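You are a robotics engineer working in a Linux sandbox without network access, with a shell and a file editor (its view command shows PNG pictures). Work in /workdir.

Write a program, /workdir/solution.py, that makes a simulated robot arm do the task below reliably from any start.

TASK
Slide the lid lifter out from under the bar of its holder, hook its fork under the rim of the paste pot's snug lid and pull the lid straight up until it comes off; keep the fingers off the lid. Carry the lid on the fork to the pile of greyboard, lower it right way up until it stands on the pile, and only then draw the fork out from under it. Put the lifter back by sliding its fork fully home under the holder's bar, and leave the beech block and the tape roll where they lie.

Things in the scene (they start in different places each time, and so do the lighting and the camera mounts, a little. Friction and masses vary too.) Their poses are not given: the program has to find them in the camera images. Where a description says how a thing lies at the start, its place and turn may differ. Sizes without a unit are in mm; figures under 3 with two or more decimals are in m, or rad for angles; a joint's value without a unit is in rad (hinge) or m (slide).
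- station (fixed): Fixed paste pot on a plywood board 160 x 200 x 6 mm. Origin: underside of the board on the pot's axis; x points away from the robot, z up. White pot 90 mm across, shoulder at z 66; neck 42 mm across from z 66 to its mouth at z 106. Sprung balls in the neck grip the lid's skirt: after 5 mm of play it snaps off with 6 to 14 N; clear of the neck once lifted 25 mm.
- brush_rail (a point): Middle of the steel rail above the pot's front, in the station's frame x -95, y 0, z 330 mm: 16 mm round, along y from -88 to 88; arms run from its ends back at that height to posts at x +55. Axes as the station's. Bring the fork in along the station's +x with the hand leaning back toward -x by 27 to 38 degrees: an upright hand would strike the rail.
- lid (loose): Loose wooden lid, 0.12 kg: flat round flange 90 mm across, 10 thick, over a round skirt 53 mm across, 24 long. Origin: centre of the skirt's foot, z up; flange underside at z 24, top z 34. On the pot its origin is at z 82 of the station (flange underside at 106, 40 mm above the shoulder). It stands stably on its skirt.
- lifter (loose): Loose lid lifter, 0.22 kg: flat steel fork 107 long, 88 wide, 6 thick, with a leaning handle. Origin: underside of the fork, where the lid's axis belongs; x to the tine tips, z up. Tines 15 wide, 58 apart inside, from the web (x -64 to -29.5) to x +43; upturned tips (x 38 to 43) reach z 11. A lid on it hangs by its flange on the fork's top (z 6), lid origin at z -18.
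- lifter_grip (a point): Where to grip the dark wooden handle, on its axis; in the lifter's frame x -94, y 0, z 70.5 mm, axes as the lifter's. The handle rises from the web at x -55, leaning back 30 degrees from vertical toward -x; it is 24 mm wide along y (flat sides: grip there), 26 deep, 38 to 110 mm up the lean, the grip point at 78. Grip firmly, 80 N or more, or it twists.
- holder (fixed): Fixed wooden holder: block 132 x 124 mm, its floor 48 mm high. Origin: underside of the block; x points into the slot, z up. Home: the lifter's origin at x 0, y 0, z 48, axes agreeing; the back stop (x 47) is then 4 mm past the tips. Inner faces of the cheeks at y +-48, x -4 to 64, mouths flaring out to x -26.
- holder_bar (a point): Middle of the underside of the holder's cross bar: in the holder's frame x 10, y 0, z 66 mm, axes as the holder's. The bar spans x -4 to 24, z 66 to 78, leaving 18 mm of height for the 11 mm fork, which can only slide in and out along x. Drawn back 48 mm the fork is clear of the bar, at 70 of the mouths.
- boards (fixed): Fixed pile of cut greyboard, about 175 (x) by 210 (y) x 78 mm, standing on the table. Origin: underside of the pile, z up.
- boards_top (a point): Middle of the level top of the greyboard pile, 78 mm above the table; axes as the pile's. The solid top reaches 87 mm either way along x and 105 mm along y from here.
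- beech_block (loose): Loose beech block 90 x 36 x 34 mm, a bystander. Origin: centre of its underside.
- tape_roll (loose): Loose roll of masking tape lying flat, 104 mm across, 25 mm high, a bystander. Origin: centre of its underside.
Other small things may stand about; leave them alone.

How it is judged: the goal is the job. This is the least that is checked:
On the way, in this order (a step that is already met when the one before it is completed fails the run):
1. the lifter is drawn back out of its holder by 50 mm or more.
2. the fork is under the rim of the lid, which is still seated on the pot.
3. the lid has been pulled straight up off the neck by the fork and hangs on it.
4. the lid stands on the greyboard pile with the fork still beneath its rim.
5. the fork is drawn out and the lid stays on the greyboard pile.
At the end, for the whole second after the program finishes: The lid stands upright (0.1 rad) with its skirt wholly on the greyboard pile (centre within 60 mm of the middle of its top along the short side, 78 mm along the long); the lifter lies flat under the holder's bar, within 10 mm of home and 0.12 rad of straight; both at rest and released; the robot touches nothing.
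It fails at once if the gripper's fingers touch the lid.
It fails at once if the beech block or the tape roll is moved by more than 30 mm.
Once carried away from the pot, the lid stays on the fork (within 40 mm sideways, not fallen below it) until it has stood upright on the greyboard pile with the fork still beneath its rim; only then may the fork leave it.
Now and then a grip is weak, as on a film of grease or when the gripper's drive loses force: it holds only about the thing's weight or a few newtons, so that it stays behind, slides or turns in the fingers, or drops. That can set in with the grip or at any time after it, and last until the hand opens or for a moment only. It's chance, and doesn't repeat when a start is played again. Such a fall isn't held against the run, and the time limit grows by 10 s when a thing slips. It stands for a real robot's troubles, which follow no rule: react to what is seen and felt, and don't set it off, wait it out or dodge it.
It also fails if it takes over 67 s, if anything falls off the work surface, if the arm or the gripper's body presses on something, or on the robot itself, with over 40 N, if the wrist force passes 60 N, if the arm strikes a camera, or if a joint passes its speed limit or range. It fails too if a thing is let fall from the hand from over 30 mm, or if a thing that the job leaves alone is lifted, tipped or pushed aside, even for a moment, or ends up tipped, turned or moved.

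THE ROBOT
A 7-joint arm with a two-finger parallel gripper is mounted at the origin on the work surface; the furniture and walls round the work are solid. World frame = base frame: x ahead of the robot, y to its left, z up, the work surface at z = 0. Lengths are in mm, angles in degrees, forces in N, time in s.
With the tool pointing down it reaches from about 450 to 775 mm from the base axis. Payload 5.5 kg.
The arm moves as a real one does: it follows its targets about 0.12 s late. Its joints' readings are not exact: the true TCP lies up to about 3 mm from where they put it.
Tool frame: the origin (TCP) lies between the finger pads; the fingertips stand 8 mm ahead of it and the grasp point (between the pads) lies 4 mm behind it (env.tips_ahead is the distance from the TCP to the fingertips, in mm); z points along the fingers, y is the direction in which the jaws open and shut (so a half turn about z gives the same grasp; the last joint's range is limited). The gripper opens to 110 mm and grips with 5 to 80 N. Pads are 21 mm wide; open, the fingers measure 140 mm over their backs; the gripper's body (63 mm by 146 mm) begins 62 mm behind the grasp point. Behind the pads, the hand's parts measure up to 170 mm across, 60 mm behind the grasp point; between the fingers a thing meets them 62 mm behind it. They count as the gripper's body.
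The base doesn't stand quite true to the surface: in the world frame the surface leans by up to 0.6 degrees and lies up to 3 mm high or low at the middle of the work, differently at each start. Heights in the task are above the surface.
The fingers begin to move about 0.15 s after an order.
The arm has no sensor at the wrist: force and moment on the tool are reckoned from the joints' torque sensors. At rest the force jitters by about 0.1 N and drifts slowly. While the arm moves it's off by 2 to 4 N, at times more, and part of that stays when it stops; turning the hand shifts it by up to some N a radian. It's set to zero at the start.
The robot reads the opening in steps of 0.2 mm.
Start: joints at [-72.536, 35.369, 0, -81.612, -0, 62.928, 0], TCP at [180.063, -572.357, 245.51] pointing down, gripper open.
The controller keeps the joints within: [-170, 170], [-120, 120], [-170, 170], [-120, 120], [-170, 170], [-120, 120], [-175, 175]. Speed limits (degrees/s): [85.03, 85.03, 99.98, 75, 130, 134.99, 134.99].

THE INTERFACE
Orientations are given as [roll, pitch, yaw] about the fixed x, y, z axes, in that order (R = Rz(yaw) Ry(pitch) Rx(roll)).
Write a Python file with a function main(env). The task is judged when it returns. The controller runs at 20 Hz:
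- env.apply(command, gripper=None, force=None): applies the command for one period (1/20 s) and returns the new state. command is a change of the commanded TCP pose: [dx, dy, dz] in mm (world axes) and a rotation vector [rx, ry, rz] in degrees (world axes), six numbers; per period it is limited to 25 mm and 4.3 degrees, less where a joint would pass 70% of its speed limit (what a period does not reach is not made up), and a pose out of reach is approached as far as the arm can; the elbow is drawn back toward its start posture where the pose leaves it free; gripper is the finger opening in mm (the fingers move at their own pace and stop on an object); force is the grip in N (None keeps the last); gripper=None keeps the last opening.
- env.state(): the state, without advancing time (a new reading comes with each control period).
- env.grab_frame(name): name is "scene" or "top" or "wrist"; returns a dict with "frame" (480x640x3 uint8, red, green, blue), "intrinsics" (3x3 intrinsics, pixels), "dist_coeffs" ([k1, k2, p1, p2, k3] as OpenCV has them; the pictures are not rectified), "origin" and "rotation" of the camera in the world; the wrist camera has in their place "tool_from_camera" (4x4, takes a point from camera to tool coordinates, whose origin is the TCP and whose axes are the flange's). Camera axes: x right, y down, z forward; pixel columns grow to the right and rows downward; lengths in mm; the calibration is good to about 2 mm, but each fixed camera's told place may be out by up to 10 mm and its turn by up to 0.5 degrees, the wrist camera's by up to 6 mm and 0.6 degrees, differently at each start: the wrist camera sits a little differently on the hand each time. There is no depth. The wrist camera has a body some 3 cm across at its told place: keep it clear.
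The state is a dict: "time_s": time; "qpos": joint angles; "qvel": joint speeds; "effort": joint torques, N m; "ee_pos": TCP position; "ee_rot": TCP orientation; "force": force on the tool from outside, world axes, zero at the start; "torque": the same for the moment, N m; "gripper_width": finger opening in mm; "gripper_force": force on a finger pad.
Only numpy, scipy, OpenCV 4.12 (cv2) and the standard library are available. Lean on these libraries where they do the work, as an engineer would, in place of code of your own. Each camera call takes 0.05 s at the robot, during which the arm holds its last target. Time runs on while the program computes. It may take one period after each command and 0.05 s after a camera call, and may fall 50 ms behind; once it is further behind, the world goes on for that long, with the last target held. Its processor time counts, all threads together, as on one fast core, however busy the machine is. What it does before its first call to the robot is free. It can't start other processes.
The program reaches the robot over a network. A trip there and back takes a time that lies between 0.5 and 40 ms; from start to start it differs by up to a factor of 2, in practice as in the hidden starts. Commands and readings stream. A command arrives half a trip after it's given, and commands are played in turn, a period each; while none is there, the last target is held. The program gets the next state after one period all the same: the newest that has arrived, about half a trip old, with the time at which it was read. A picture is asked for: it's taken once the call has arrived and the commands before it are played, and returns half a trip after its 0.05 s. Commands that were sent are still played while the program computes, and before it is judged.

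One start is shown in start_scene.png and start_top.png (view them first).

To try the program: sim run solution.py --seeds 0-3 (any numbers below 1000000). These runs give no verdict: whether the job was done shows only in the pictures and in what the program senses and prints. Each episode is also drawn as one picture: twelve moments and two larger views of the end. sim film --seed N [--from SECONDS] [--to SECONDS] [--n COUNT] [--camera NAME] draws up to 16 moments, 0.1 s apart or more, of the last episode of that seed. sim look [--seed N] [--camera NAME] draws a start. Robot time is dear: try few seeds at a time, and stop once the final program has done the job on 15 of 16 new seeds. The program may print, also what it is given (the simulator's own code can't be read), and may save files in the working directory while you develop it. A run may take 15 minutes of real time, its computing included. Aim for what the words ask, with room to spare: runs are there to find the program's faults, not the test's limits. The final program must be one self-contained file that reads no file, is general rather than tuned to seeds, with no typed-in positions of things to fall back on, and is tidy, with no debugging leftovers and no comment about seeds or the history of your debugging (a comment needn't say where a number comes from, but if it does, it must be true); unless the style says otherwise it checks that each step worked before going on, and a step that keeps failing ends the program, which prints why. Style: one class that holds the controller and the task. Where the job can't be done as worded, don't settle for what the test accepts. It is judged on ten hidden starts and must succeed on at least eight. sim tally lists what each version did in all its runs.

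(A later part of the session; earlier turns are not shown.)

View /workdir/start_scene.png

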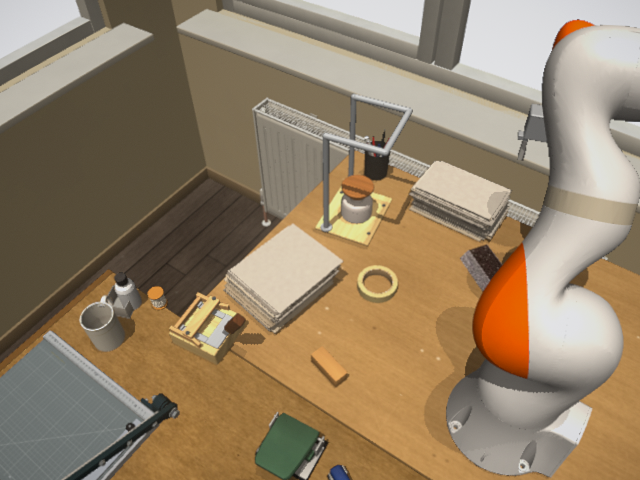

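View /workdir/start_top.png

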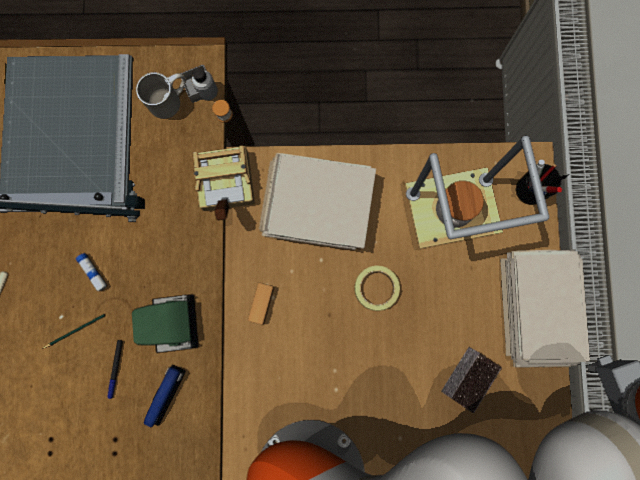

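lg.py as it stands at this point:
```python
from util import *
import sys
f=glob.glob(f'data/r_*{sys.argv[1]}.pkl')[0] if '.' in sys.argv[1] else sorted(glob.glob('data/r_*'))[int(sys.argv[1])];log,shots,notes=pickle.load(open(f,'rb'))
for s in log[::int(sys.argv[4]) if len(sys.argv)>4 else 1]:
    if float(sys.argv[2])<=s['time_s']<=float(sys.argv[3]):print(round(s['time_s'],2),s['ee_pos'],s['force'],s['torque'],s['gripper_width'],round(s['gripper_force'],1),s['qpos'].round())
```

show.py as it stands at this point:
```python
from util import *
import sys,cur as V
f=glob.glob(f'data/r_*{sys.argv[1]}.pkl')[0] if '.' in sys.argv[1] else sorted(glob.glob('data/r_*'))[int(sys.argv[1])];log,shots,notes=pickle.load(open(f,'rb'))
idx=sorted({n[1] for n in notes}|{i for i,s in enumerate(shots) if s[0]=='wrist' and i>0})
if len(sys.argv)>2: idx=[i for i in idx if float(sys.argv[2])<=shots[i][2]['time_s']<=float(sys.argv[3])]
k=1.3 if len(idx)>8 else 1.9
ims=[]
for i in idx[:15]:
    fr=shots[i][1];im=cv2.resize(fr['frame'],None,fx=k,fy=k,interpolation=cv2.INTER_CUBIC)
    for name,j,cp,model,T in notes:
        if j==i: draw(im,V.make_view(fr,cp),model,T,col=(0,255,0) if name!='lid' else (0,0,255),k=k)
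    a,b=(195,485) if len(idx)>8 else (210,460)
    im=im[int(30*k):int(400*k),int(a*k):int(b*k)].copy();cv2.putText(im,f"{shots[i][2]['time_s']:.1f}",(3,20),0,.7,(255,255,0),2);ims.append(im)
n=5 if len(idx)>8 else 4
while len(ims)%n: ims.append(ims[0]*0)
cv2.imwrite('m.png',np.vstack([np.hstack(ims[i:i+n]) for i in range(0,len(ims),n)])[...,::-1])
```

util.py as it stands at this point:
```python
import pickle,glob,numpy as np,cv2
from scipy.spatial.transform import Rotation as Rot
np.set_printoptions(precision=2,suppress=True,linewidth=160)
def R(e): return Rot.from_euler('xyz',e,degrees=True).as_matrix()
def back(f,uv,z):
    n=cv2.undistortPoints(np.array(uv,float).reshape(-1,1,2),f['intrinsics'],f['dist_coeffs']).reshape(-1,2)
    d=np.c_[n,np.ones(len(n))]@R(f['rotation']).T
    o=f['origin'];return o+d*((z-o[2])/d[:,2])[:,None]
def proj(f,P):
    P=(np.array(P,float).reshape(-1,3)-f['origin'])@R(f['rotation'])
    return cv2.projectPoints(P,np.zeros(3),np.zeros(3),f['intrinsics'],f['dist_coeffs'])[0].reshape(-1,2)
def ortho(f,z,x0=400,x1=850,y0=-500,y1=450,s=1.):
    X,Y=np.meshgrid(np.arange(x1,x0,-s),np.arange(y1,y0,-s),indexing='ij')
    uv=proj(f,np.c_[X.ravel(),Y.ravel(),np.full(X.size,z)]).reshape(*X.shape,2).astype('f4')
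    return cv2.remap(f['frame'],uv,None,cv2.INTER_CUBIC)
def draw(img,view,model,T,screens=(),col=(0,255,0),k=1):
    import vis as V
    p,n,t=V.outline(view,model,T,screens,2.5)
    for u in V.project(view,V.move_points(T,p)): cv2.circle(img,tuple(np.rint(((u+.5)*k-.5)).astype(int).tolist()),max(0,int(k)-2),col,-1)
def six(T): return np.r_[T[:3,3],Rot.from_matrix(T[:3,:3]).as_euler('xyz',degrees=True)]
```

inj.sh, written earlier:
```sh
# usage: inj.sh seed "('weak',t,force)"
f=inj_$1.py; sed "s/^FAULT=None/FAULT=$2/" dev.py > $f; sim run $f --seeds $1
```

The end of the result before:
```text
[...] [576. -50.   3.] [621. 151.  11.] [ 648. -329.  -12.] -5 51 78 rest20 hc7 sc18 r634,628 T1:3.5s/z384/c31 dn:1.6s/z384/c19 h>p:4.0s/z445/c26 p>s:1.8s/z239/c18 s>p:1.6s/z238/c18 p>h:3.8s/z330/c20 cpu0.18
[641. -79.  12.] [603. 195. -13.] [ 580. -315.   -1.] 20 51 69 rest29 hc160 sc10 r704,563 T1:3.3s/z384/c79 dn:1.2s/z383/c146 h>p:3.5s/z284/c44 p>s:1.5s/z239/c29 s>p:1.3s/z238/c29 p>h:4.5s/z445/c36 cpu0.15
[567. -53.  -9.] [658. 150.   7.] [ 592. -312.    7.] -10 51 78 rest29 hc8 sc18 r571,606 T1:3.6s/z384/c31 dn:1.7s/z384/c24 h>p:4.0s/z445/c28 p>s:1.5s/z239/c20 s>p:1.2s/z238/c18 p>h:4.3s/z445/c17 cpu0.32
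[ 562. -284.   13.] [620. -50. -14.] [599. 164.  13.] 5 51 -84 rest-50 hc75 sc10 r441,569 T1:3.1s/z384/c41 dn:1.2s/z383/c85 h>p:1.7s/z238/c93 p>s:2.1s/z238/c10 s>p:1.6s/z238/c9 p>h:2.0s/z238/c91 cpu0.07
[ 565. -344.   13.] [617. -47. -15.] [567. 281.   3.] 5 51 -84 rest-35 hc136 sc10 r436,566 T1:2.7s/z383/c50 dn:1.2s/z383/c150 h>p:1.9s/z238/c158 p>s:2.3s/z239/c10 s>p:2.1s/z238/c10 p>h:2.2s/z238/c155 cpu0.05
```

```bash
cd /workdir; (sh inj.sh 7 "('weak',5.8,5)" > o1 &  sh inj.sh 9 "('drop',28.2,.4)" > o2 & sh inj.sh 6 "('weak',21.6,5)" > o3 & sh inj.sh 8 "('weak',23.3,5)" > o4; wait); for o in o1 o2 o3 o4; do head -2 $o; grep -B2 -A99 INJECT $o; done
```

```text
seed 7: ran (51.01 s, 0.69 s of it while the program computed)
  peaks (forces smoothed over 0.04 s; joint_speed as a share of its limit): {'wrist_N': 16.13, 'joint_speed': 0.68}
  printed:
      4.4 loose  0.89 [ 1.6  0.8  1.3  0.2 -0.   0.3]
    INJECT ('weak', 5.8, 5) 5.85
      8.2 grip   0.95 [-0.9  0.1 -3.6 -0.  12.4  0.3]
    8.2 s: the lifter has slipped in the fingers
     12.3 loose  0.9 [ 1.1  0.8 -0.2  0.1 -0.   0.5]
     15.5 grip   0.93 [ 0.1  0.1  0.4  0.  -0.  -0.1]
     17.7 grip   0.88 [ 0.   0.2  0.4  0.  -0.1 -0.1]
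     20.2 loose  0.88 [-0.2 -0.  -0.1  0.1 -0.   0.1]
     22.8 grip   0.9 [-0.3 -0.  -0.4  0.1  0.  -0.2]
     25.1 lid    0.79 [ 91.5   3.7 -87.7  -0.   -0.   78. ]
     25.1 grip   0.92 [-0.2 -0.1 -0.5  0.1  0.  -0.2]
     26.8 lid    0.85 [63.8 -0.4 -9.1 -0.  -0.  78. ]
     26.8 grip   0.86 [ 0.2 -0.2 -0.6  0.1  0.1 -0.3]
     28.4 lid    0.95 [-0.1  0.1 -7.2 -0.  -0.  78. ]
     28.4 grip   0.82 [ 0.2 -0.2 -0.7  0.1  0.1 -0.2]
     30.4 lid    0.92 [ -0.    1.  -20.8   0.    0.   -0. ]
     30.4 grip   0.87 [-0.  -0.2 -0.8  0.1  0.1 -0.2]
     33.9 lid    0.92 [  0.2   0.9 -19.9   0.   -0.    0. ]
     33.9 grip   0.83 [-0.  -0.1 -0.8  0.2  0.1 -0.2]
     37.7 lid    0.95 [-0.2  0.2 -3.   0.   0.   0. ]
     37.7 loose  0.83 [ 0.4  0.4 -0.1  0.1 -0.   0.2]
     42.0 grip   0.84 [-0.3  0.1  0.1  0.2 -0.1 -0.4]
     42.0 lid    best 0.14 [ 94.9   0.3 -36.2  -0.3   0.1   0.2]
     44.5 grip   0.97 [-0.3  0.2  0.1  0.4 -0.1 -0.6]
     48.6 loose  0.88 [ 0.7  0.5 -0.   0.1 -0.   0.2]
    final lid [0.86] [ 0.1  0.3 79.4] home [ 0.8  0.4  0.1 -0.   0.   0.2]
    end 49.6333 [0, 51, np.float64(-85.53098485101884)] [ 618.  -288.7   -7.5]
    data/r_1799222007.342.pkl
seed 7 drawn, picture: /workdir/pics/film_37_7.png
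1 run
seed 9: ran (49.53 s, 0.92 s of it while the program computed)
  peaks (forces smoothed over 0.04 s; joint_speed as a share of its limit): {'wrist_N': 23.76, 'joint_speed': 0.66}
     26.8 lid    0.95 [  2.2   0.4 -19.4   0.   -0.    0. ]
     26.8 grip   0.87 [-1.6 -0.1 -0.7 -0.2 -0.1  0.3]
    INJECT ('drop', 28.2, 0.4) 28.225
     29.7 lid    0.95 [ 0.3  0.4 -9.4  0.   0.   0. ]
     29.7 loose  best 0.46 [ 0.  0.  0.  0.  0. -0.]
    29.7 s: the lifter cannot be made out in the picture
     34.0 loose  0.9 [-0.8 -0.4  1.9 -0.4  2.3 -0.1]
     37.9 grip   0.9 [-2.2  0.  -0.2 -0.1 -1.4  0.2]
     37.9 lid    best 0.1 [ 94.8   0.4 -37.9   0.4   0.6  -0.2]
     40.4 grip   0.97 [-2.2  0.  -0.4 -0.  -1.4  0. ]
    43.8 s: the fork does not meet the surface
     43.8 grip   0.94 [ -4.8   0.   -5.1  -0.1 -13.4  -0. ]
    44.6 s: the hand met something on its way
    45.2 s: the hand met something on its way
    Traceback (most recent call last):
      File "/workdir/inj_9.py", line 777, in put_home
        self.slide_to(self.holder @ HOME, mouth if back is None else min(back, mouth))
        ~~~~~~~~~~~~~^^^^^^^^^^^^^^^^^^^^^^^^^^^^^^^^^^^^^^^^^^^^^^^^^^^^^^^^^^^^^^^^^
      File "/workdir/inj_9.py", line 771, in slide_to
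        self.move_lifter(place @ shift(-back, 0, 2.5), place @ shift(z=2.5), place, speed=70, max_force=16)
        ~~~~~~~~~~~~~~~~^^^^^^^^^^^^^^^^^^^^^^^^^^^^^^^^^^^^^^^^^^^^^^^^^^^^^^^^^^^^^^^^^^^^^^^^^^^^^^^^^^^
      File "/workdir/inj_9.py", line 407, in move_lifter
        self.move(*(T @ inv(self.held) for T in lifters), **kwargs)
        ~~~~~~~~~^^^^^^^^^^^^^^^^^^^^^^^^^^^^^^^^^^^^^^^^^^^^^^^^^^
      File "/workdir/inj_9.py", line 399, in move
        raise RuntimeError("the hand met something on its way")
    RuntimeError: the hand met something on its way
    end 48.0167 [-5, 51, np.float64(-70.40199054554377)] [ 631.6 -262.     7.6]
    data/r_1799222021.006.pkl
seed 9 drawn, picture: /workdir/pics/film_38_9.png
1 run
seed 6: ran (53.12 s, 2.07 s of it while the program computed)
  peaks (forces smoothed over 0.04 s; joint_speed as a share of its limit): {'wrist_N': 17.55, 'joint_speed': 0.57}
     17.7 grip   0.9 [ 0.9 -0.1 -0.3  0.1  0.2 -0.1]
     20.4 loose  0.89 [ 0.2  0.  -0.1 -0.  -0.   0.1]
    INJECT ('weak', 21.6, 5) 21.625
     22.6 grip   0.9 [ -2.3   0.3 -28.8   0.1   0.    0.3]
    22.6 s: the lifter has slipped in the fingers
     24.8 loose  0.87 [-2.   0.9 -4.1  0.  -0.   0.5]
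     26.9 grip   0.91 [ 0.3 -0.2 -0.2  0.1  0.   0. ]
     28.4 lid    0.68 [ 92.   -0.  -86.8  -0.   -0.   78. ]
     28.4 grip   0.9 [ 0.4 -0.3 -0.3  0.1  0.  -0.1]
     30.1 lid    0.77 [62.5 -1.1 -7.9 -0.  -0.  78. ]
     30.1 grip   0.88 [ 0.5 -0.3 -0.4  0.1  0.  -0.1]
     31.8 lid    0.95 [ 0.4 -0.  -7.8 -0.  -0.  78. ]
     31.8 grip   0.82 [ 0.5 -0.2 -0.4  0.1  0.  -0.1]
     33.7 lid    0.89 [  1.2   0.3 -19.9   0.    0.    0. ]
     33.7 grip   0.82 [ 0.4 -0.2 -0.5  0.1  0.1 -0.1]
     36.5 lid    0.95 [  1.7   0.3 -20.6   0.    0.   -0. ]
     36.5 grip   0.84 [ 0.5 -0.3 -0.5  0.1  0.1 -0.1]
     40.5 lid    0.95 [ 1.4  0.  -2.5  0.   0.   0. ]
     40.5 loose  0.86 [ 0.5 -0.  -0.   0.  -0.  -0.1]
     44.3 grip   0.87 [ 1.4 -0.2  0.2  0.2 -0.   0. ]
     44.3 lid    best 0.25 [ 94.8  -0.2 -35.5  -0.2   0.    0.1]
     46.6 grip   0.95 [ 1.7 -0.1  0.5  0.  -0.2 -0. ]
     50.6 loose  0.94 [-0.3  0.1  0.2  0.2  0.1 -0.1]
    final lid [0.86] [ 0.3 -1.5 76.6] home [-0.4  0.  -0.8  0.   0.1 -0.1]
    end 51.7 [20, 51, np.float64(-81.35306842335835)] [ 586.9 -340.6   -3.4]
    data/r_1799222076.100.pkl
seed 6 drawn, picture: /workdir/pics/film_40_6.png
1 run
seed 8: ran (34.83 s, 0.68 s of it while the program computed)
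  peaks (forces smoothed over 0.04 s; joint_speed as a share of its limit): {'wrist_N': 11.12, 'joint_speed': 0.64}
     21.8 lid    0.95 [  2.3   1.7 -20.4  -0.    0.    0. ]
     21.8 grip   0.83 [-1.5 -0.6  2.6  0.4 -0.4  0.1]
    INJECT ('weak', 23.3, 5) 23.3417
     24.8 lid    best 0.27 [218.  171.7 -52.7  -0.    0.   30.1]
     24.8 grip   0.84 [ 4.5 -0.1 -9.7  0.4 37.2  0.2]
     24.8 lid    best 0.27 [215.5 172.5 169.7 -21.3 -31.8  36.5]
    24.8 s: the lifter has slipped in the fingers
     28.9 lid    best 0.25 [218.1 171.9  34.3  -0.    0.   30.1]
    28.9 s: the lid does not stand on the pile
     30.7 grip   0.88 [-5.  -0.4 -2.6  0.  -0.3 -0. ]
     31.6 lid    best 0.29 [218.1 171.9 -52.4  -0.    0.   30.1]
     31.6 grip   0.77 [-5.1 -0.3 -2.5  0.1 -0.4 -0.1]
     31.6 lid    best 0.26 [217.9 171.8 -53.2  -0.1   0.1  30.2]
    31.6 s: the lid is not where it should be
     31.6 grip   0.77 [-5.1 -0.3 -2.4  0.2 -0.4 -0.1]
     32.4 lid    best 0.33 [218.1 171.9 -52.5  -0.    0.   30.1]
     32.4 grip   0.78 [-5.2 -0.3 -2.4  0.3 -0.5 -0.2]
     32.4 lid    best 0.26 [217.8 172.2 -53.1  -0.1   0.1  30.2]
    32.4 s: the lid is not where it should be
     32.4 grip   0.8 [-5.3 -0.3 -2.3  0.3 -0.5 -0.3]
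     33.2 lid    best 0.21 [218.1 171.9 -52.5  -0.    0.   30.1]
     33.2 grip   0.79 [-5.3 -0.3 -2.3  0.4 -0.6 -0.3]
     33.2 lid    best 0.27 [218.  172.1 -52.8  -0.    0.1  30.2]
    Traceback (most recent call last):
      File "/workdir/inj_8.py", line 878, in run
        self.advance()
        ~~~~~~~~~~~~^^
      File "/workdir/inj_8.py", line 869, in advance
        self.set_on_pile()
        ~~~~~~~~~~~~~~~~^^
      File "/workdir/inj_8.py", line 789, in set_on_pile
        self.check(8 if carrying else None)
        ~~~~~~~~~~^^^^^^^^^^^^^^^^^^^^^^^^^
      File "/workdir/inj_8.py", line 619, in check
        raise RuntimeError("the lid is not where it should be")
    RuntimeError: the lid is not where it should be
    end 33.2167 [20, 51, np.float64(86.12998595650963)] [616.  230.9   8.1]
    data/r_1799222004.510.pkl
seed 8 drawn, picture: /workdir/pics/film_39_8.png
1 run
```

```bash
cd /workdir; head -16 o3; python3 lg.py 21.006 40.3 48 3; sim film --seed 8 --from 23.2 --to 24.7 --n 16 --camera wrist; python3 show.py 21.006 34 49
```

View /workdir/m.png

```text
seed 6: ran (53.12 s, 2.07 s of it while the program computed)
  peaks (forces smoothed over 0.04 s; joint_speed as a share of its limit): {'wrist_N': 17.55, 'joint_speed': 0.57}
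  printed:
      5.3 loose  0.95 [ 0.3 -1.3  4.1  0.2 -0.1 -0.3]
    7.9 s: the lifter has left the fingers
     12.1 loose  0.9 [-0.   0.1 -0.8 -0.   0.3  0.1]
     15.7 grip   0.97 [ 0.6 -0.1 -0.2  0.1  0.2 -0.2]
     17.7 grip   0.9 [ 0.9 -0.1 -0.3  0.1  0.2 -0.1]
     20.4 loose  0.89 [ 0.2  0.  -0.1 -0.  -0.   0.1]
    INJECT ('weak', 21.6, 5) 21.625
     22.6 grip   0.9 [ -2.3   0.3 -28.8   0.1   0.    0.3]
    22.6 s: the lifter has slipped in the fingers
     24.8 loose  0.87 [-2.   0.9 -4.1  0.  -0.   0.5]
     26.9 grip   0.91 [ 0.3 -0.2 -0.2  0.1  0.   0. ]
     28.4 lid    0.68 [ 92.   -0.  -86.8  -0.   -0.   78. ]
     28.4 grip   0.9 [ 0.4 -0.3 -0.3  0.1  0.  -0.1]
40.38 [431.4  -88.22 164.07] [-2.93  3.34 -2.48] [-0.05 -0.18  0.18] 23.716 80.0 [ -12.   28.    3. -109.   -5.   49.  -20.]
40.6 [431.46 -88.24 163.78] [-2.55  3.38 -1.91] [-0.07 -0.18  0.19] 23.716 80.0 [ -12.   28.    3. -109.   -5.   49.  -20.]
40.75 [431.53 -88.26 161.64] [-1.86  2.88 -2.13] [-0.01 -0.09  0.16] 23.716 80.0 [ -12.   28.    2. -109.   -5.   48.  -20.]
40.9 [431.56 -88.26 152.34] [-2.2   2.94 -2.94] [ 0.01 -0.03  0.18] 23.716 80.0 [ -12.   29.    2. -110.   -5.   47.  -20.]
41.05 [431.52 -88.25 137.09] [-2.28  2.54 -3.15] [-0.   -0.1   0.13] 23.716 80.0 [ -11.   31.    2. -110.   -5.   45.  -20.]
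41.2 [431.43 -88.24 124.64] [-1.47  2.31 -4.  ] [-0.   -0.1   0.15] 23.716 80.0 [ -11.   32.    2. -110.   -5.   44.  -20.]
41.35 [431.42 -88.23 119.84] [-2.97  2.66 -4.13] [ 0.07 -0.04  0.1 ] 23.958 19.4 [ -11.   33.    2. -110.   -5.   43.  -20.]
41.5 [431.47 -88.25 119.16] [-3.01  2.8  -3.09] [ 0.02 -0.05  0.14] 23.958 19.3 [ -11.   33.    2. -110.   -5.   43.  -20.]
41.65 [431.49 -88.26 119.06] [-2.72  2.96 -3.02] [ 0.02 -0.04  0.15] 23.958 19.3 [ -11.   33.    1. -110.   -5.   43.  -20.]
41.8 [431.51 -88.25 118.27] [-2.88  3.21 -2.98] [ 0.01 -0.05  0.17] 23.958 19.3 [ -11.   33.    1. -110.   -5.   43.  -20.]
41.95 [431.49 -88.26 116.85] [-2.88  2.75 -1.7 ] [-0.05 -0.11  0.11] 23.958 19.3 [ -11.   33.    1. -110.   -5.   42.  -20.]
42.1 [431.49 -88.26 115.36] [-3.18  2.31 -1.7 ] [-0.03 -0.09  0.08] 23.958 19.3 [ -11.   33.    1. -110.   -5.   42.  -20.]
42.25 [431.49 -88.26 113.86] [-3.06  3.04 -0.95] [-0.09 -0.15  0.15] 23.958 19.3 [ -11.   33.    1. -110.   -5.   42.  -20.]
42.4 [431.49 -88.26 112.36] [-3.32  3.05 -1.44] [-0.06 -0.12  0.14] 23.958 19.3 [ -11.   34.    1. -110.   -5.   42.  -20.]
42.55 [431.49 -88.26 110.86] [-2.99  2.75 -1.4 ] [-0.06 -0.12  0.14] 23.958 19.3 [ -11.   34.    1. -110.   -5.   42.  -20.]
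42.7 [431.47 -88.27 109.36] [-3.22  3.27 -1.58] [-0.08 -0.04  0.17] 23.958 19.3 [ -11.   34.    1. -110.   -5.   42.  -20.]
42.85 [431.47 -88.26 107.87] [-3.09  3.34 -1.17] [-0.09 -0.05  0.17] 23.958 19.3 [ -11.   34.    1. -110.   -5.   41.  -20.]
43.0 [431.46 -88.27 106.36] [-2.39  2.76 -1.26] [-0.08  0.    0.17] 23.958 19.3 [ -10.   34.    1. -110.   -5.   41.  -20.]
43.15 [431.46 -88.27 104.86] [-1.58  2.89 -1.74] [-0.07  0.08  0.24] 23.958 19.3 [ -10.   35.    1. -110.   -5.   41.  -20.]
43.3 [431.46 -88.27 103.37] [-2.38  3.48 -1.95] [-0.06  0.09  0.23] 23.958 19.3 [ -10.   35.    1. -110.   -5.   41.  -20.]
43.45 [431.44 -88.27 101.86] [-2.79  2.85 -1.7 ] [-0.07  0.07  0.17] 23.958 19.3 [ -10.   35.    0. -110.   -4.   41.  -20.]
43.6 [431.43 -88.27 100.58] [-2.58  2.51 -2.53] [-0.03  0.16  0.13] 23.958 19.3 [ -10.   35.    0. -110.   -4.   40.  -20.]
43.75 [431.43 -88.27 100.16] [-2.25  2.78 -2.34] [-0.05  0.15  0.17] 23.958 19.3 [ -10.   35.    0. -110.   -4.   40.  -20.]
44.02 [431.46 -88.27 100.08] [-2.36  2.69 -2.44] [-0.02  0.19  0.17] 23.958 19.3 [ -10.   35.    0. -110.   -4.   40.  -21.]
44.17 [431.34 -88.34  98.24] [-2.12  2.89 -1.99] [-0.05  0.19  0.21] 23.958 19.3 [ -10.   35.    0. -111.   -4.   40.  -21.]
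44.32 [430.52 -88.53  93.15] [-14.56   0.51  17.28] [-0.29  1.52  0.21] 23.716 80.0 [ -10.   36.    0. -111.   -4.   38.  -21.]
44.47 [430.33 -88.68  92.13] [-5.41  2.6   6.7 ] [-0.06  0.15  0.21] 23.716 80.0 [ -10.   36.    0. -111.   -4.   38.  -21.]
44.62 [430.6  -88.57  93.11] [-1.92  2.86  0.02] [-0.06 -0.23  0.18] 23.716 80.0 [ -10.   36.    0. -111.   -4.   38.  -21.]
44.77 [430.59 -88.57  92.97] [-2.1   2.74  1.44] [-0.09 -0.16  0.19] 23.716 80.0 [ -10.   36.    0. -111.   -4.   38.  -21.]
44.92 [430.2  -88.72  91.53] [-10.06   1.5   13.86] [-0.42  0.87  0.25] 23.716 80.0 [ -10.   36.    0. -111.   -4.   38.  -21.]
45.07 [429.57 -88.82  89.86] [-12.07   1.6   15.02] [-0.27  0.85  0.2 ] 23.716 80.0 [ -10.   36.    0. -112.   -4.   37.  -21.]
45.22 [429.81 -88.81  90.77] [-7.48  2.76  8.7 ] [0.01 0.33 0.18] 23.716 80.0 [ -10.   36.    0. -111.   -4.   38.  -21.]
45.37 [429.83 -88.84  90.75] [-7.    2.37  8.97] [-0.06  0.28  0.18] 23.716 80.0 [ -10.   36.    0. -111.   -4.   38.  -21.]
45.52 [429.61 -88.9   90.02] [-10.15   1.61  14.16] [-0.16  0.67  0.16] 23.716 80.0 [ -10.   36.    0. -112.   -4.   37.  -21.]
45.67 [429.21 -88.98  88.93] [-13.41   0.13  18.13] [-0.35  1.15  0.1 ] 23.716 80.0 [ -10.   36.    0. -112.   -4.   37.  -21.]
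45.82 [429.04 -89.02  88.48] [-14.51  -0.45  19.23] [-0.36  1.22  0.08] 23.716 80.0 [ -10.   36.    0. -112.   -4.   37.  -21.]
45.97 [429.43 -88.83  88.23] [-4.97  1.29  1.72] [-0.24  0.27  0.05] 23.958 15.0 [ -10.   36.    0. -112.   -4.   37.  -21.]
46.12 [431.18 -88.32  91.57] [-1.82  2.69 -4.83] [-0.01  0.07  0.18] 23.958 15.0 [ -10.   36.    0. -112.   -4.   37.  -21.]
46.27 [435.74 -87.22 102.7 ] [-2.9   4.36 -3.25] [-0.08 -0.02  0.27] 23.958 15.0 [ -10.   35.    0. -111.   -4.   39.  -21.]
46.42 [440.86 -85.95 113.67] [-2.91  2.95 -3.51] [0.04 0.03 0.1 ] 23.958 15.0 [ -10.   34.    0. -110.   -3.   41.  -21.]
46.57 [442.58 -85.48 117.28] [-1.67  2.35 -3.79] [0.03 0.06 0.12] 23.958 15.0 [ -10.   33.    0. -110.   -3.   42.  -21.]
46.72 [442.67 -85.44 117.58] [-2.49  2.55 -4.19] [0.03 0.06 0.12] 23.716 80.0 [ -10.   33.    0. -110.   -3.   42.  -21.]
46.87 [443.39 -85.24 118.3 ] [-3.66  2.44 -5.23] [0.07 0.19 0.11] 23.716 80.0 [ -10.   33.    0. -109.   -3.   42.  -21.]
47.02 [449.39 -83.75 119.74] [-2.83  3.61 -2.8 ] [-0.05  0.    0.23] 23.716 80.0 [  -9.   34.    0. -108.   -3.   43.  -21.]
47.17 [459.11 -81.3  120.  ] [-2.21  2.75 -2.25] [-0.06 -0.1   0.15] 23.716 80.0 [  -9.   34.    0. -107.   -3.   43.  -21.]
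47.32 [469.24 -78.78 120.01] [-1.92  3.3  -3.25] [-0.04 -0.01  0.21] 23.716 80.0 [  -8.   35.    0. -105.   -3.   44.  -20.]
47.47 [479.43 -76.2  120.02] [-2.1   2.66 -2.81] [-0.03 -0.04  0.14] 23.716 80.0 [  -8.   36.    0. -103.   -3.   45.  -20.]
47.62 [489.44 -73.69 119.88] [-3.23  2.85 -2.95] [-0.01 -0.08  0.1 ] 23.716 80.0 [  -8.   37.    0. -102.   -3.   46.  -20.]
47.77 [495.37 -72.29 118.75] [-16.98   0.23  18.77] [-0.5   1.84  0.15] 23.716 80.0 [  -7.   38.    0. -101.   -3.   46.  -19.]
47.92 [494.87 -72.5  119.25] [-4.85  2.29  6.2 ] [-0.01 -0.34  0.09] 23.716 80.0 [  -7.   38.   -0. -101.   -3.   46.  -19.]
picture: /workdir/pics/part_1_8.png
```

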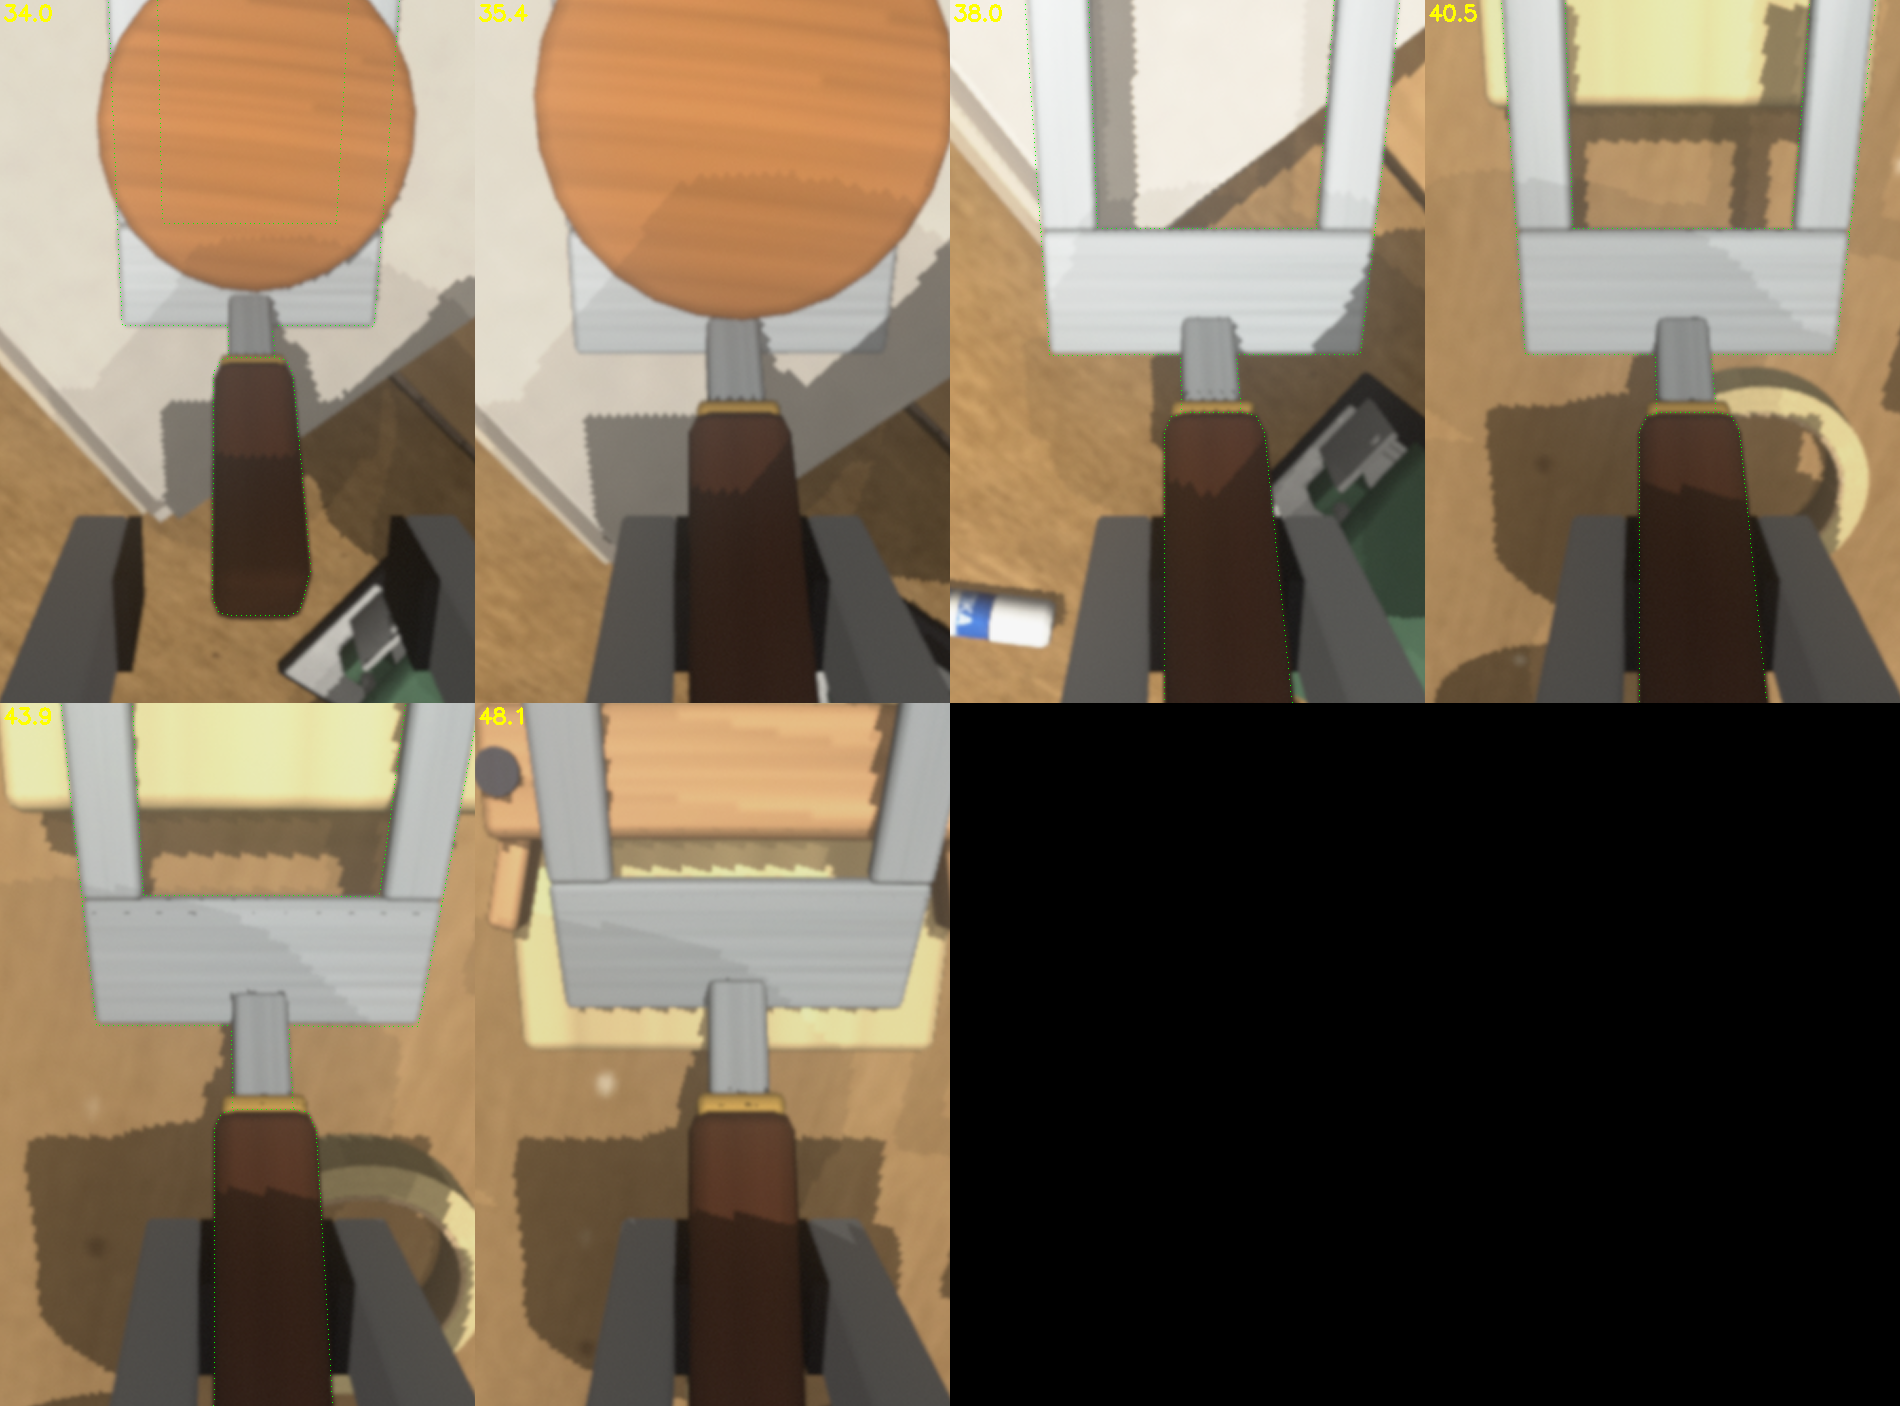

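View /workdir/pics/part_1_8.png

```bash
cd /workdir; python3 lg.py 76.100 6.2 8.2 2;python3 lg.py 76.100 21.3 22.7 2; python3 lg.py 04.510 22.9 24.8 2; python3 - <<'E'
from util import *
for f in sorted(glob.glob('data/r_*')):
  log=pickle.load(open(f,'rb'))[0]
  w=[(round(s['time_s'],1),round(s['gripper_force'],1)) for a,s,b in zip(log,log[2:],log[4:]) if all(23<x['gripper_width']<25 and x['gripper_force']<70 for x in(a,s,b))]
  print(f[-10:],w[:1],w[-1:],sorted({x[1] for x in w})[:6])
E
```

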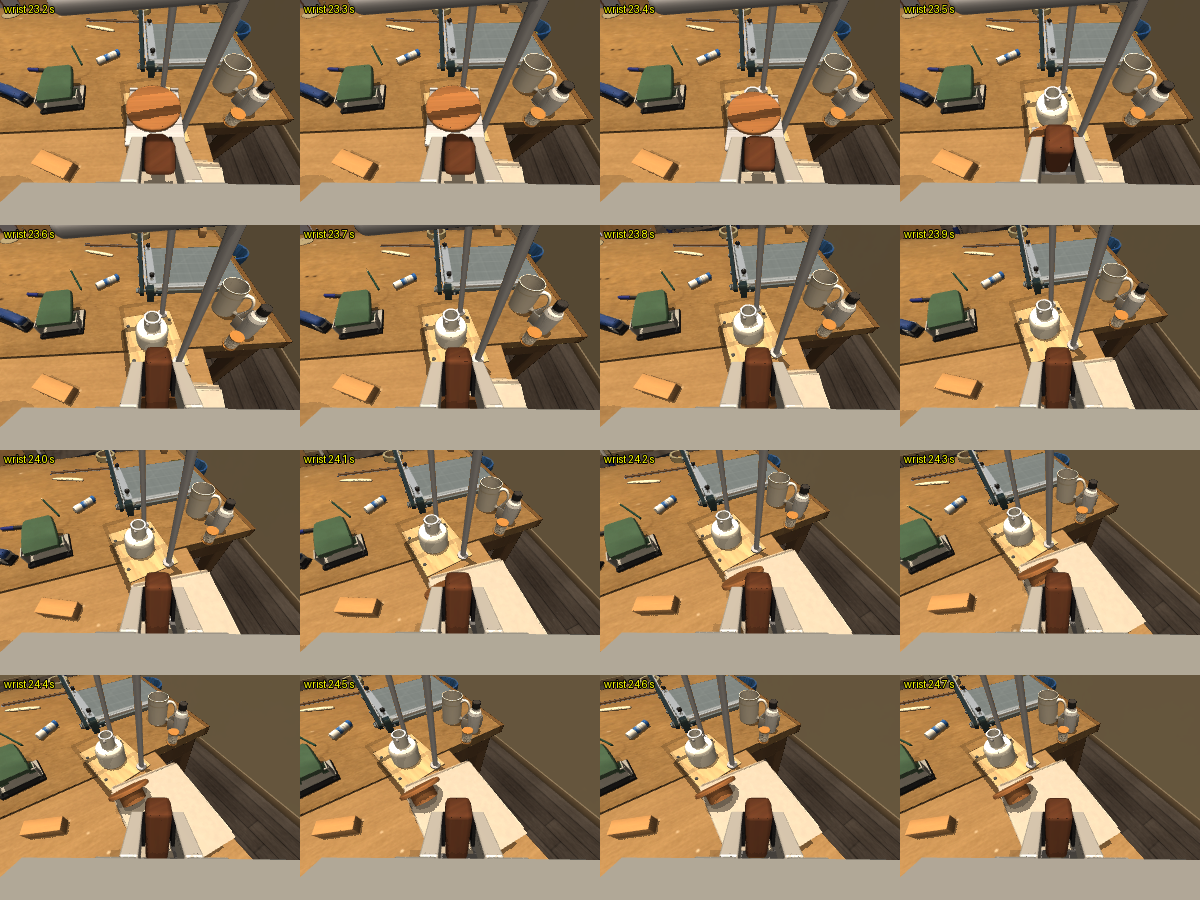

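```text
6.29 [519.06 216.46 120.64] [-3.81 -0.03  0.28] [0.09 0.85 0.45] 55.902 0.0 [  29.   36.   -1. -108.  -29.   22.   61.]
6.39 [519.1  216.46 120.52] [-3.97 -0.19  0.04] [0.05 0.88 0.47] 55.902 0.0 [  29.   36.   -1. -108.  -29.   22.   60.]
6.49 [519.1  216.47 120.5 ] [-3.97 -0.12  0.04] [0.05 0.92 0.45] 55.902 0.0 [  29.   36.   -1. -108.  -29.   22.   60.]
6.59 [519.11 216.47 120.5 ] [-3.92 -0.05  0.05] [0.05 0.93 0.46] 33.154 0.0 [  29.   36.   -2. -108.  -28.   22.   60.]
6.69 [519.13 216.48 120.52] [-4.59 -0.53  0.27] [0.07 0.97 0.47] 23.716 79.9 [  29.   36.   -2. -108.  -28.   22.   60.]
6.86 [519.07 216.47 120.6 ] [-3.66 -0.18 -1.55] [0.07 1.01 0.48] 23.958 14.2 [  30.   36.   -2. -108.  -28.   22.   59.]
6.96 [518.1  216.55 121.5 ] [-2.56 -0.5  -1.1 ] [-0.01  0.9   0.38] 23.958 6.3 [  30.   35.   -2. -108.  -28.   22.   59.]
7.06 [514.1  217.04 122.86] [-3.92 -0.93 -0.59] [-0.07  1.04  0.5 ] 23.958 6.2 [  30.   35.   -3. -109.  -27.   22.   59.]
7.16 [507.26 217.92 123.42] [-3.49 -1.18 -0.4 ] [-0.04  0.88  0.31] 23.958 6.2 [  31.   34.   -3. -110.  -27.   21.   60.]
7.26 [499.48 218.88 123.5 ] [-2.77 -0.85 -0.43] [-0.01  0.79  0.25] 23.958 6.2 [  32.   34.   -4. -111.  -27.   21.   61.]
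7.36 [491.55 219.84 123.5 ] [-3.76 -1.43  0.04] [-0.08  0.86  0.25] 23.958 6.2 [  34.   33.   -5. -112.  -27.   21.   61.]
7.46 [483.61 220.8  123.5 ] [-4.06 -1.07 -1.16] [-0.17  1.07  0.38] 23.716 6.2 [  35.   33.   -5. -113.  -27.   20.   62.]
7.56 [475.65 221.72 123.48] [-2.65 -1.66 -0.86] [-0.17  0.88  0.1 ] 14.762 0.0 [  36.   32.   -6. -114.  -27.   20.   63.]
7.66 [468.81 222.61 123.45] [-4.85 -0.48  0.26] [0.   0.9  0.23] 1.694 0.0 [  37.   32.   -7. -115.  -27.   19.   63.]
7.76 [466.91 222.86 123.5 ] [-3.64 -0.13 -0.59] [-0.    0.95  0.4 ] 0.484 0.0 [  38.   32.   -7. -115.  -27.   19.   64.]
7.86 [466.59 222.84 123.49] [-3.37  0.27 -0.79] [0.01 0.95 0.45] 0.484 0.0 [  38.   32.   -7. -115.  -27.   19.   64.]
7.96 [466.54 222.82 123.49] [-3.49  0.16 -0.47] [0.03 0.94 0.46] 0.484 0.0 [  38.   32.   -7. -115.  -27.   19.   64.]
8.06 [466.52 222.83 123.48] [-3.47  0.2  -0.46] [0.03 0.93 0.46] 7.26 0.0 [  38.   32.   -7. -115.  -27.   19.   64.]
8.16 [466.52 222.82 123.49] [-3.63  0.3  -0.3 ] [0.03 0.95 0.45] 42.592 0.0 [  38.   32.   -7. -115.  -27.   19.   64.]
21.32 [575.06  23.66 150.02] [ 0.54 -2.31 -1.62] [ 1.28  0.55 -0.4 ] 55.902 0.0 [ 46.  54. -33. -93. -32.  51. 121.]
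21.43 [575.16  23.43 150.26] [ 0.29 -2.57 -0.66] [ 1.16  0.41 -0.48] 55.902 0.0 [ 46.  54. -33. -93. -32.  51. 121.]
21.52 [575.19  23.39 150.34] [-0.02 -2.38 -0.43] [ 1.19  0.44 -0.48] 55.902 0.0 [ 46.  54. -32. -93. -32.  51. 121.]
21.62 [575.2   23.37 150.35] [ 0.16 -2.5  -0.76] [ 1.2   0.45 -0.45] 49.126000000000005 0.0 [ 46.  54. -32. -93. -33.  51. 121.]
21.73 [575.2   23.37 150.35] [-0.27 -2.47 -0.97] [ 1.29  0.4  -0.5 ] 23.958 5.0 [ 46.  54. -32. -93. -33.  51. 122.]
21.88 [575.2   23.38 150.36] [-0.65 -2.88 -0.39] [ 1.17  0.44 -0.6 ] 23.958 5.0 [ 46.  54. -32. -93. -33.  51. 122.]
21.98 [575.18  23.38 150.8 ] [ 0.3  -2.69 -2.  ] [ 1.34  0.46 -0.45] 23.958 5.0 [ 46.  54. -32. -93. -33.  51. 122.]
22.08 [575.16  23.38 153.4 ] [-0.68 -0.49 -3.13] [ 1.47  0.56 -0.21] 23.958 5.0 [ 46.  53. -32. -93. -33.  52. 122.]
22.18 [575.18  23.39 159.64] [ 0.26 -1.52 -2.44] [ 1.42  0.51 -0.27] 23.958 5.0 [ 46.  53. -32. -93. -33.  52. 121.]
22.28 [575.23  23.4  167.9 ] [-0.36 -2.5  -2.23] [ 1.45  0.67 -0.55] 23.958 5.0 [ 46.  52. -32. -93. -34.  53. 121.]
22.38 [575.28  23.41 174.41] [-0.2  -2.81 -1.81] [ 1.45  0.71 -0.55] 23.958 5.0 [ 46.  51. -32. -93. -34.  53. 120.]
22.48 [575.28  23.41 177.43] [-0.61 -2.74 -2.9 ] [ 1.55  0.81 -0.57] 23.958 5.0 [ 46.  51. -32. -93. -34.  53. 120.]
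22.58 [575.25  23.42 178.19] [-1.07 -2.24 -3.61] [ 1.62  0.91 -0.55] 23.958 5.0 [ 46.  50. -31. -93. -34.  54. 120.]
22.94 [604.88  70.1  235.76] [ 7.62  5.31 -1.27] [-2.14  0.42 -0.01] 23.716 79.9 [ -31.   47.   28.  -84.   34.   63. -116.]
23.04 [604.08  58.3  235.73] [ 7.72  5.81 -2.25] [-2.27  0.48  0.05] 23.716 79.9 [ -32.   48.   27.  -84.   34.   64. -116.]
23.14 [603.57  50.93 235.72] [ 7.97  6.14 -1.84] [-2.26  0.49  0.05] 23.716 79.9 [ -33.   48.   27.  -84.   34.   65. -117.]
23.24 [603.33  47.87 235.76] [ 8.9   5.54 -1.52] [-2.15  0.52 -0.05] 23.716 79.9 [ -33.   48.   27.  -84.   34.   65. -117.]
23.34 [603.24  47.12 235.76] [ 8.57  6.45 -2.25] [-2.19  0.54 -0.01] 23.716 79.9 [ -33.   48.   27.  -84.   34.   65. -117.]
23.44 [603.21  47.11 235.84] [ 9.13  7.52 -1.86] [-1.83  0.44 -0.07] 23.958 5.0 [ -33.   48.   27.  -84.   34.   65. -117.]
23.54 [602.91  46.39 235.78] [ 8.46  6.65 -3.26] [-2.06  0.51 -0.03] 23.958 5.0 [ -33.   48.   27.  -84.   34.   65. -117.]
23.64 [601.31  42.69 235.87] [8.2  5.92 1.01] [-1.55  0.51 -0.01] 23.958 5.0 [ -33.   47.   27.  -84.   35.   64. -117.]
23.74 [597.08  33.01 235.97] [9.96 8.06 0.07] [-1.57  0.3  -0.09] 23.958 5.0 [ -35.   46.   26.  -86.   36.   63. -118.]
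23.84 [590.05  16.73 235.95] [ 8.27  5.9  -1.74] [-1.62  0.6   0.03] 23.958 5.0 [ -37.   45.   26.  -89.   37.   61. -118.]
23.94 [581.36  -3.28 236.  ] [8.33 4.96 0.05] [-1.58  0.68  0.03] 23.958 5.0 [ -40.   43.   26.  -93.   40.   59. -119.]
24.04 [572.13 -24.44 236.01] [ 8.03  5.27 -1.17] [-1.61  0.86  0.12] 23.958 5.0 [ -43.   41.   26.  -96.   42.   57. -120.]
24.14 [563.12 -45.71 235.96] [ 6.06  4.12 -1.17] [-1.52  0.99  0.15] 23.958 5.0 [ -45.   39.   26.  -99.   44.   55. -121.]
24.24 [557.13 -66.56 235.54] [ 4.77  4.83 -1.5 ] [-1.54  1.19  0.33] 23.958 5.0 [ -48.   38.   25. -101.   46.   53. -121.]
24.34 [558.4  -85.84 234.55] [3.63 3.74 2.51] [-0.99  0.94  0.38] 23.958 5.0 [ -49.   38.   25. -101.   47.   52. -121.]
24.44 [ 567.02 -101.44  232.86] [6.52 2.95 2.3 ] [-1.08  0.87  0.23] 23.958 5.0 [ -50.   39.   24.  -99.   47.   52. -120.]
24.54 [ 576.89 -111.4   231.35] [7.92 2.36 3.42] [-0.88  0.86  0.17] 24.2 5.0 [ -49.   40.   24.  -97.   47.   52. -120.]
24.64 [ 582.64 -115.81  230.46] [6.83 3.03 2.59] [-0.89  0.87  0.2 ] 24.2 5.0 [ -49.   41.   24.  -96.   47.   53. -119.]
24.74 [ 584.37 -117.15  230.14] [6.6  3.61 1.99] [-0.89  0.95  0.26] 24.2 5.0 [ -49.   41.   24.  -96.   46.   53. -119.]
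96.780.pkl [] [] []
00.186.pkl [] [] []
01.280.pkl [] [] []
03.782.pkl [] [] []
05.408.pkl [] [] []
64.981.pkl [] [] []
65.371.pkl [] [] []
67.689.pkl [] [] []
73.622.pkl [] [] []
37.851.pkl [] [] []
44.132.pkl [] [] []
97.257.pkl [(16.4, 5.0)] [(23.2, 5.0)] [5.0]
66.278.pkl [] [] []
75.477.pkl [] [] []
04.155.pkl [] [] []
17.914.pkl [(18.0, 15.0)] [(18.7, 15.0)] [15.0, 15.1]
30.191.pkl [] [] []
43.275.pkl [(20.4, 5.0)] [(33.8, 5.0)] [5.0]
49.036.pkl [(14.2, 26.2)] [(32.1, 5.0)] [4.6, 5.0, 25.9, 26.2]
04.510.pkl [(23.5, 5.0)] [(28.4, 5.0)] [5.0]
07.342.pkl [(6.1, 5.0)] [(11.7, 5.0)] [5.0]
21.006.pkl [(41.4, 19.4)] [(46.6, 15.0)] [15.0, 19.3, 19.4]
76.100.pkl [(7.0, 6.3)] [(24.3, 25.0)] [5.0, 6.2, 6.3, 25.0]
```

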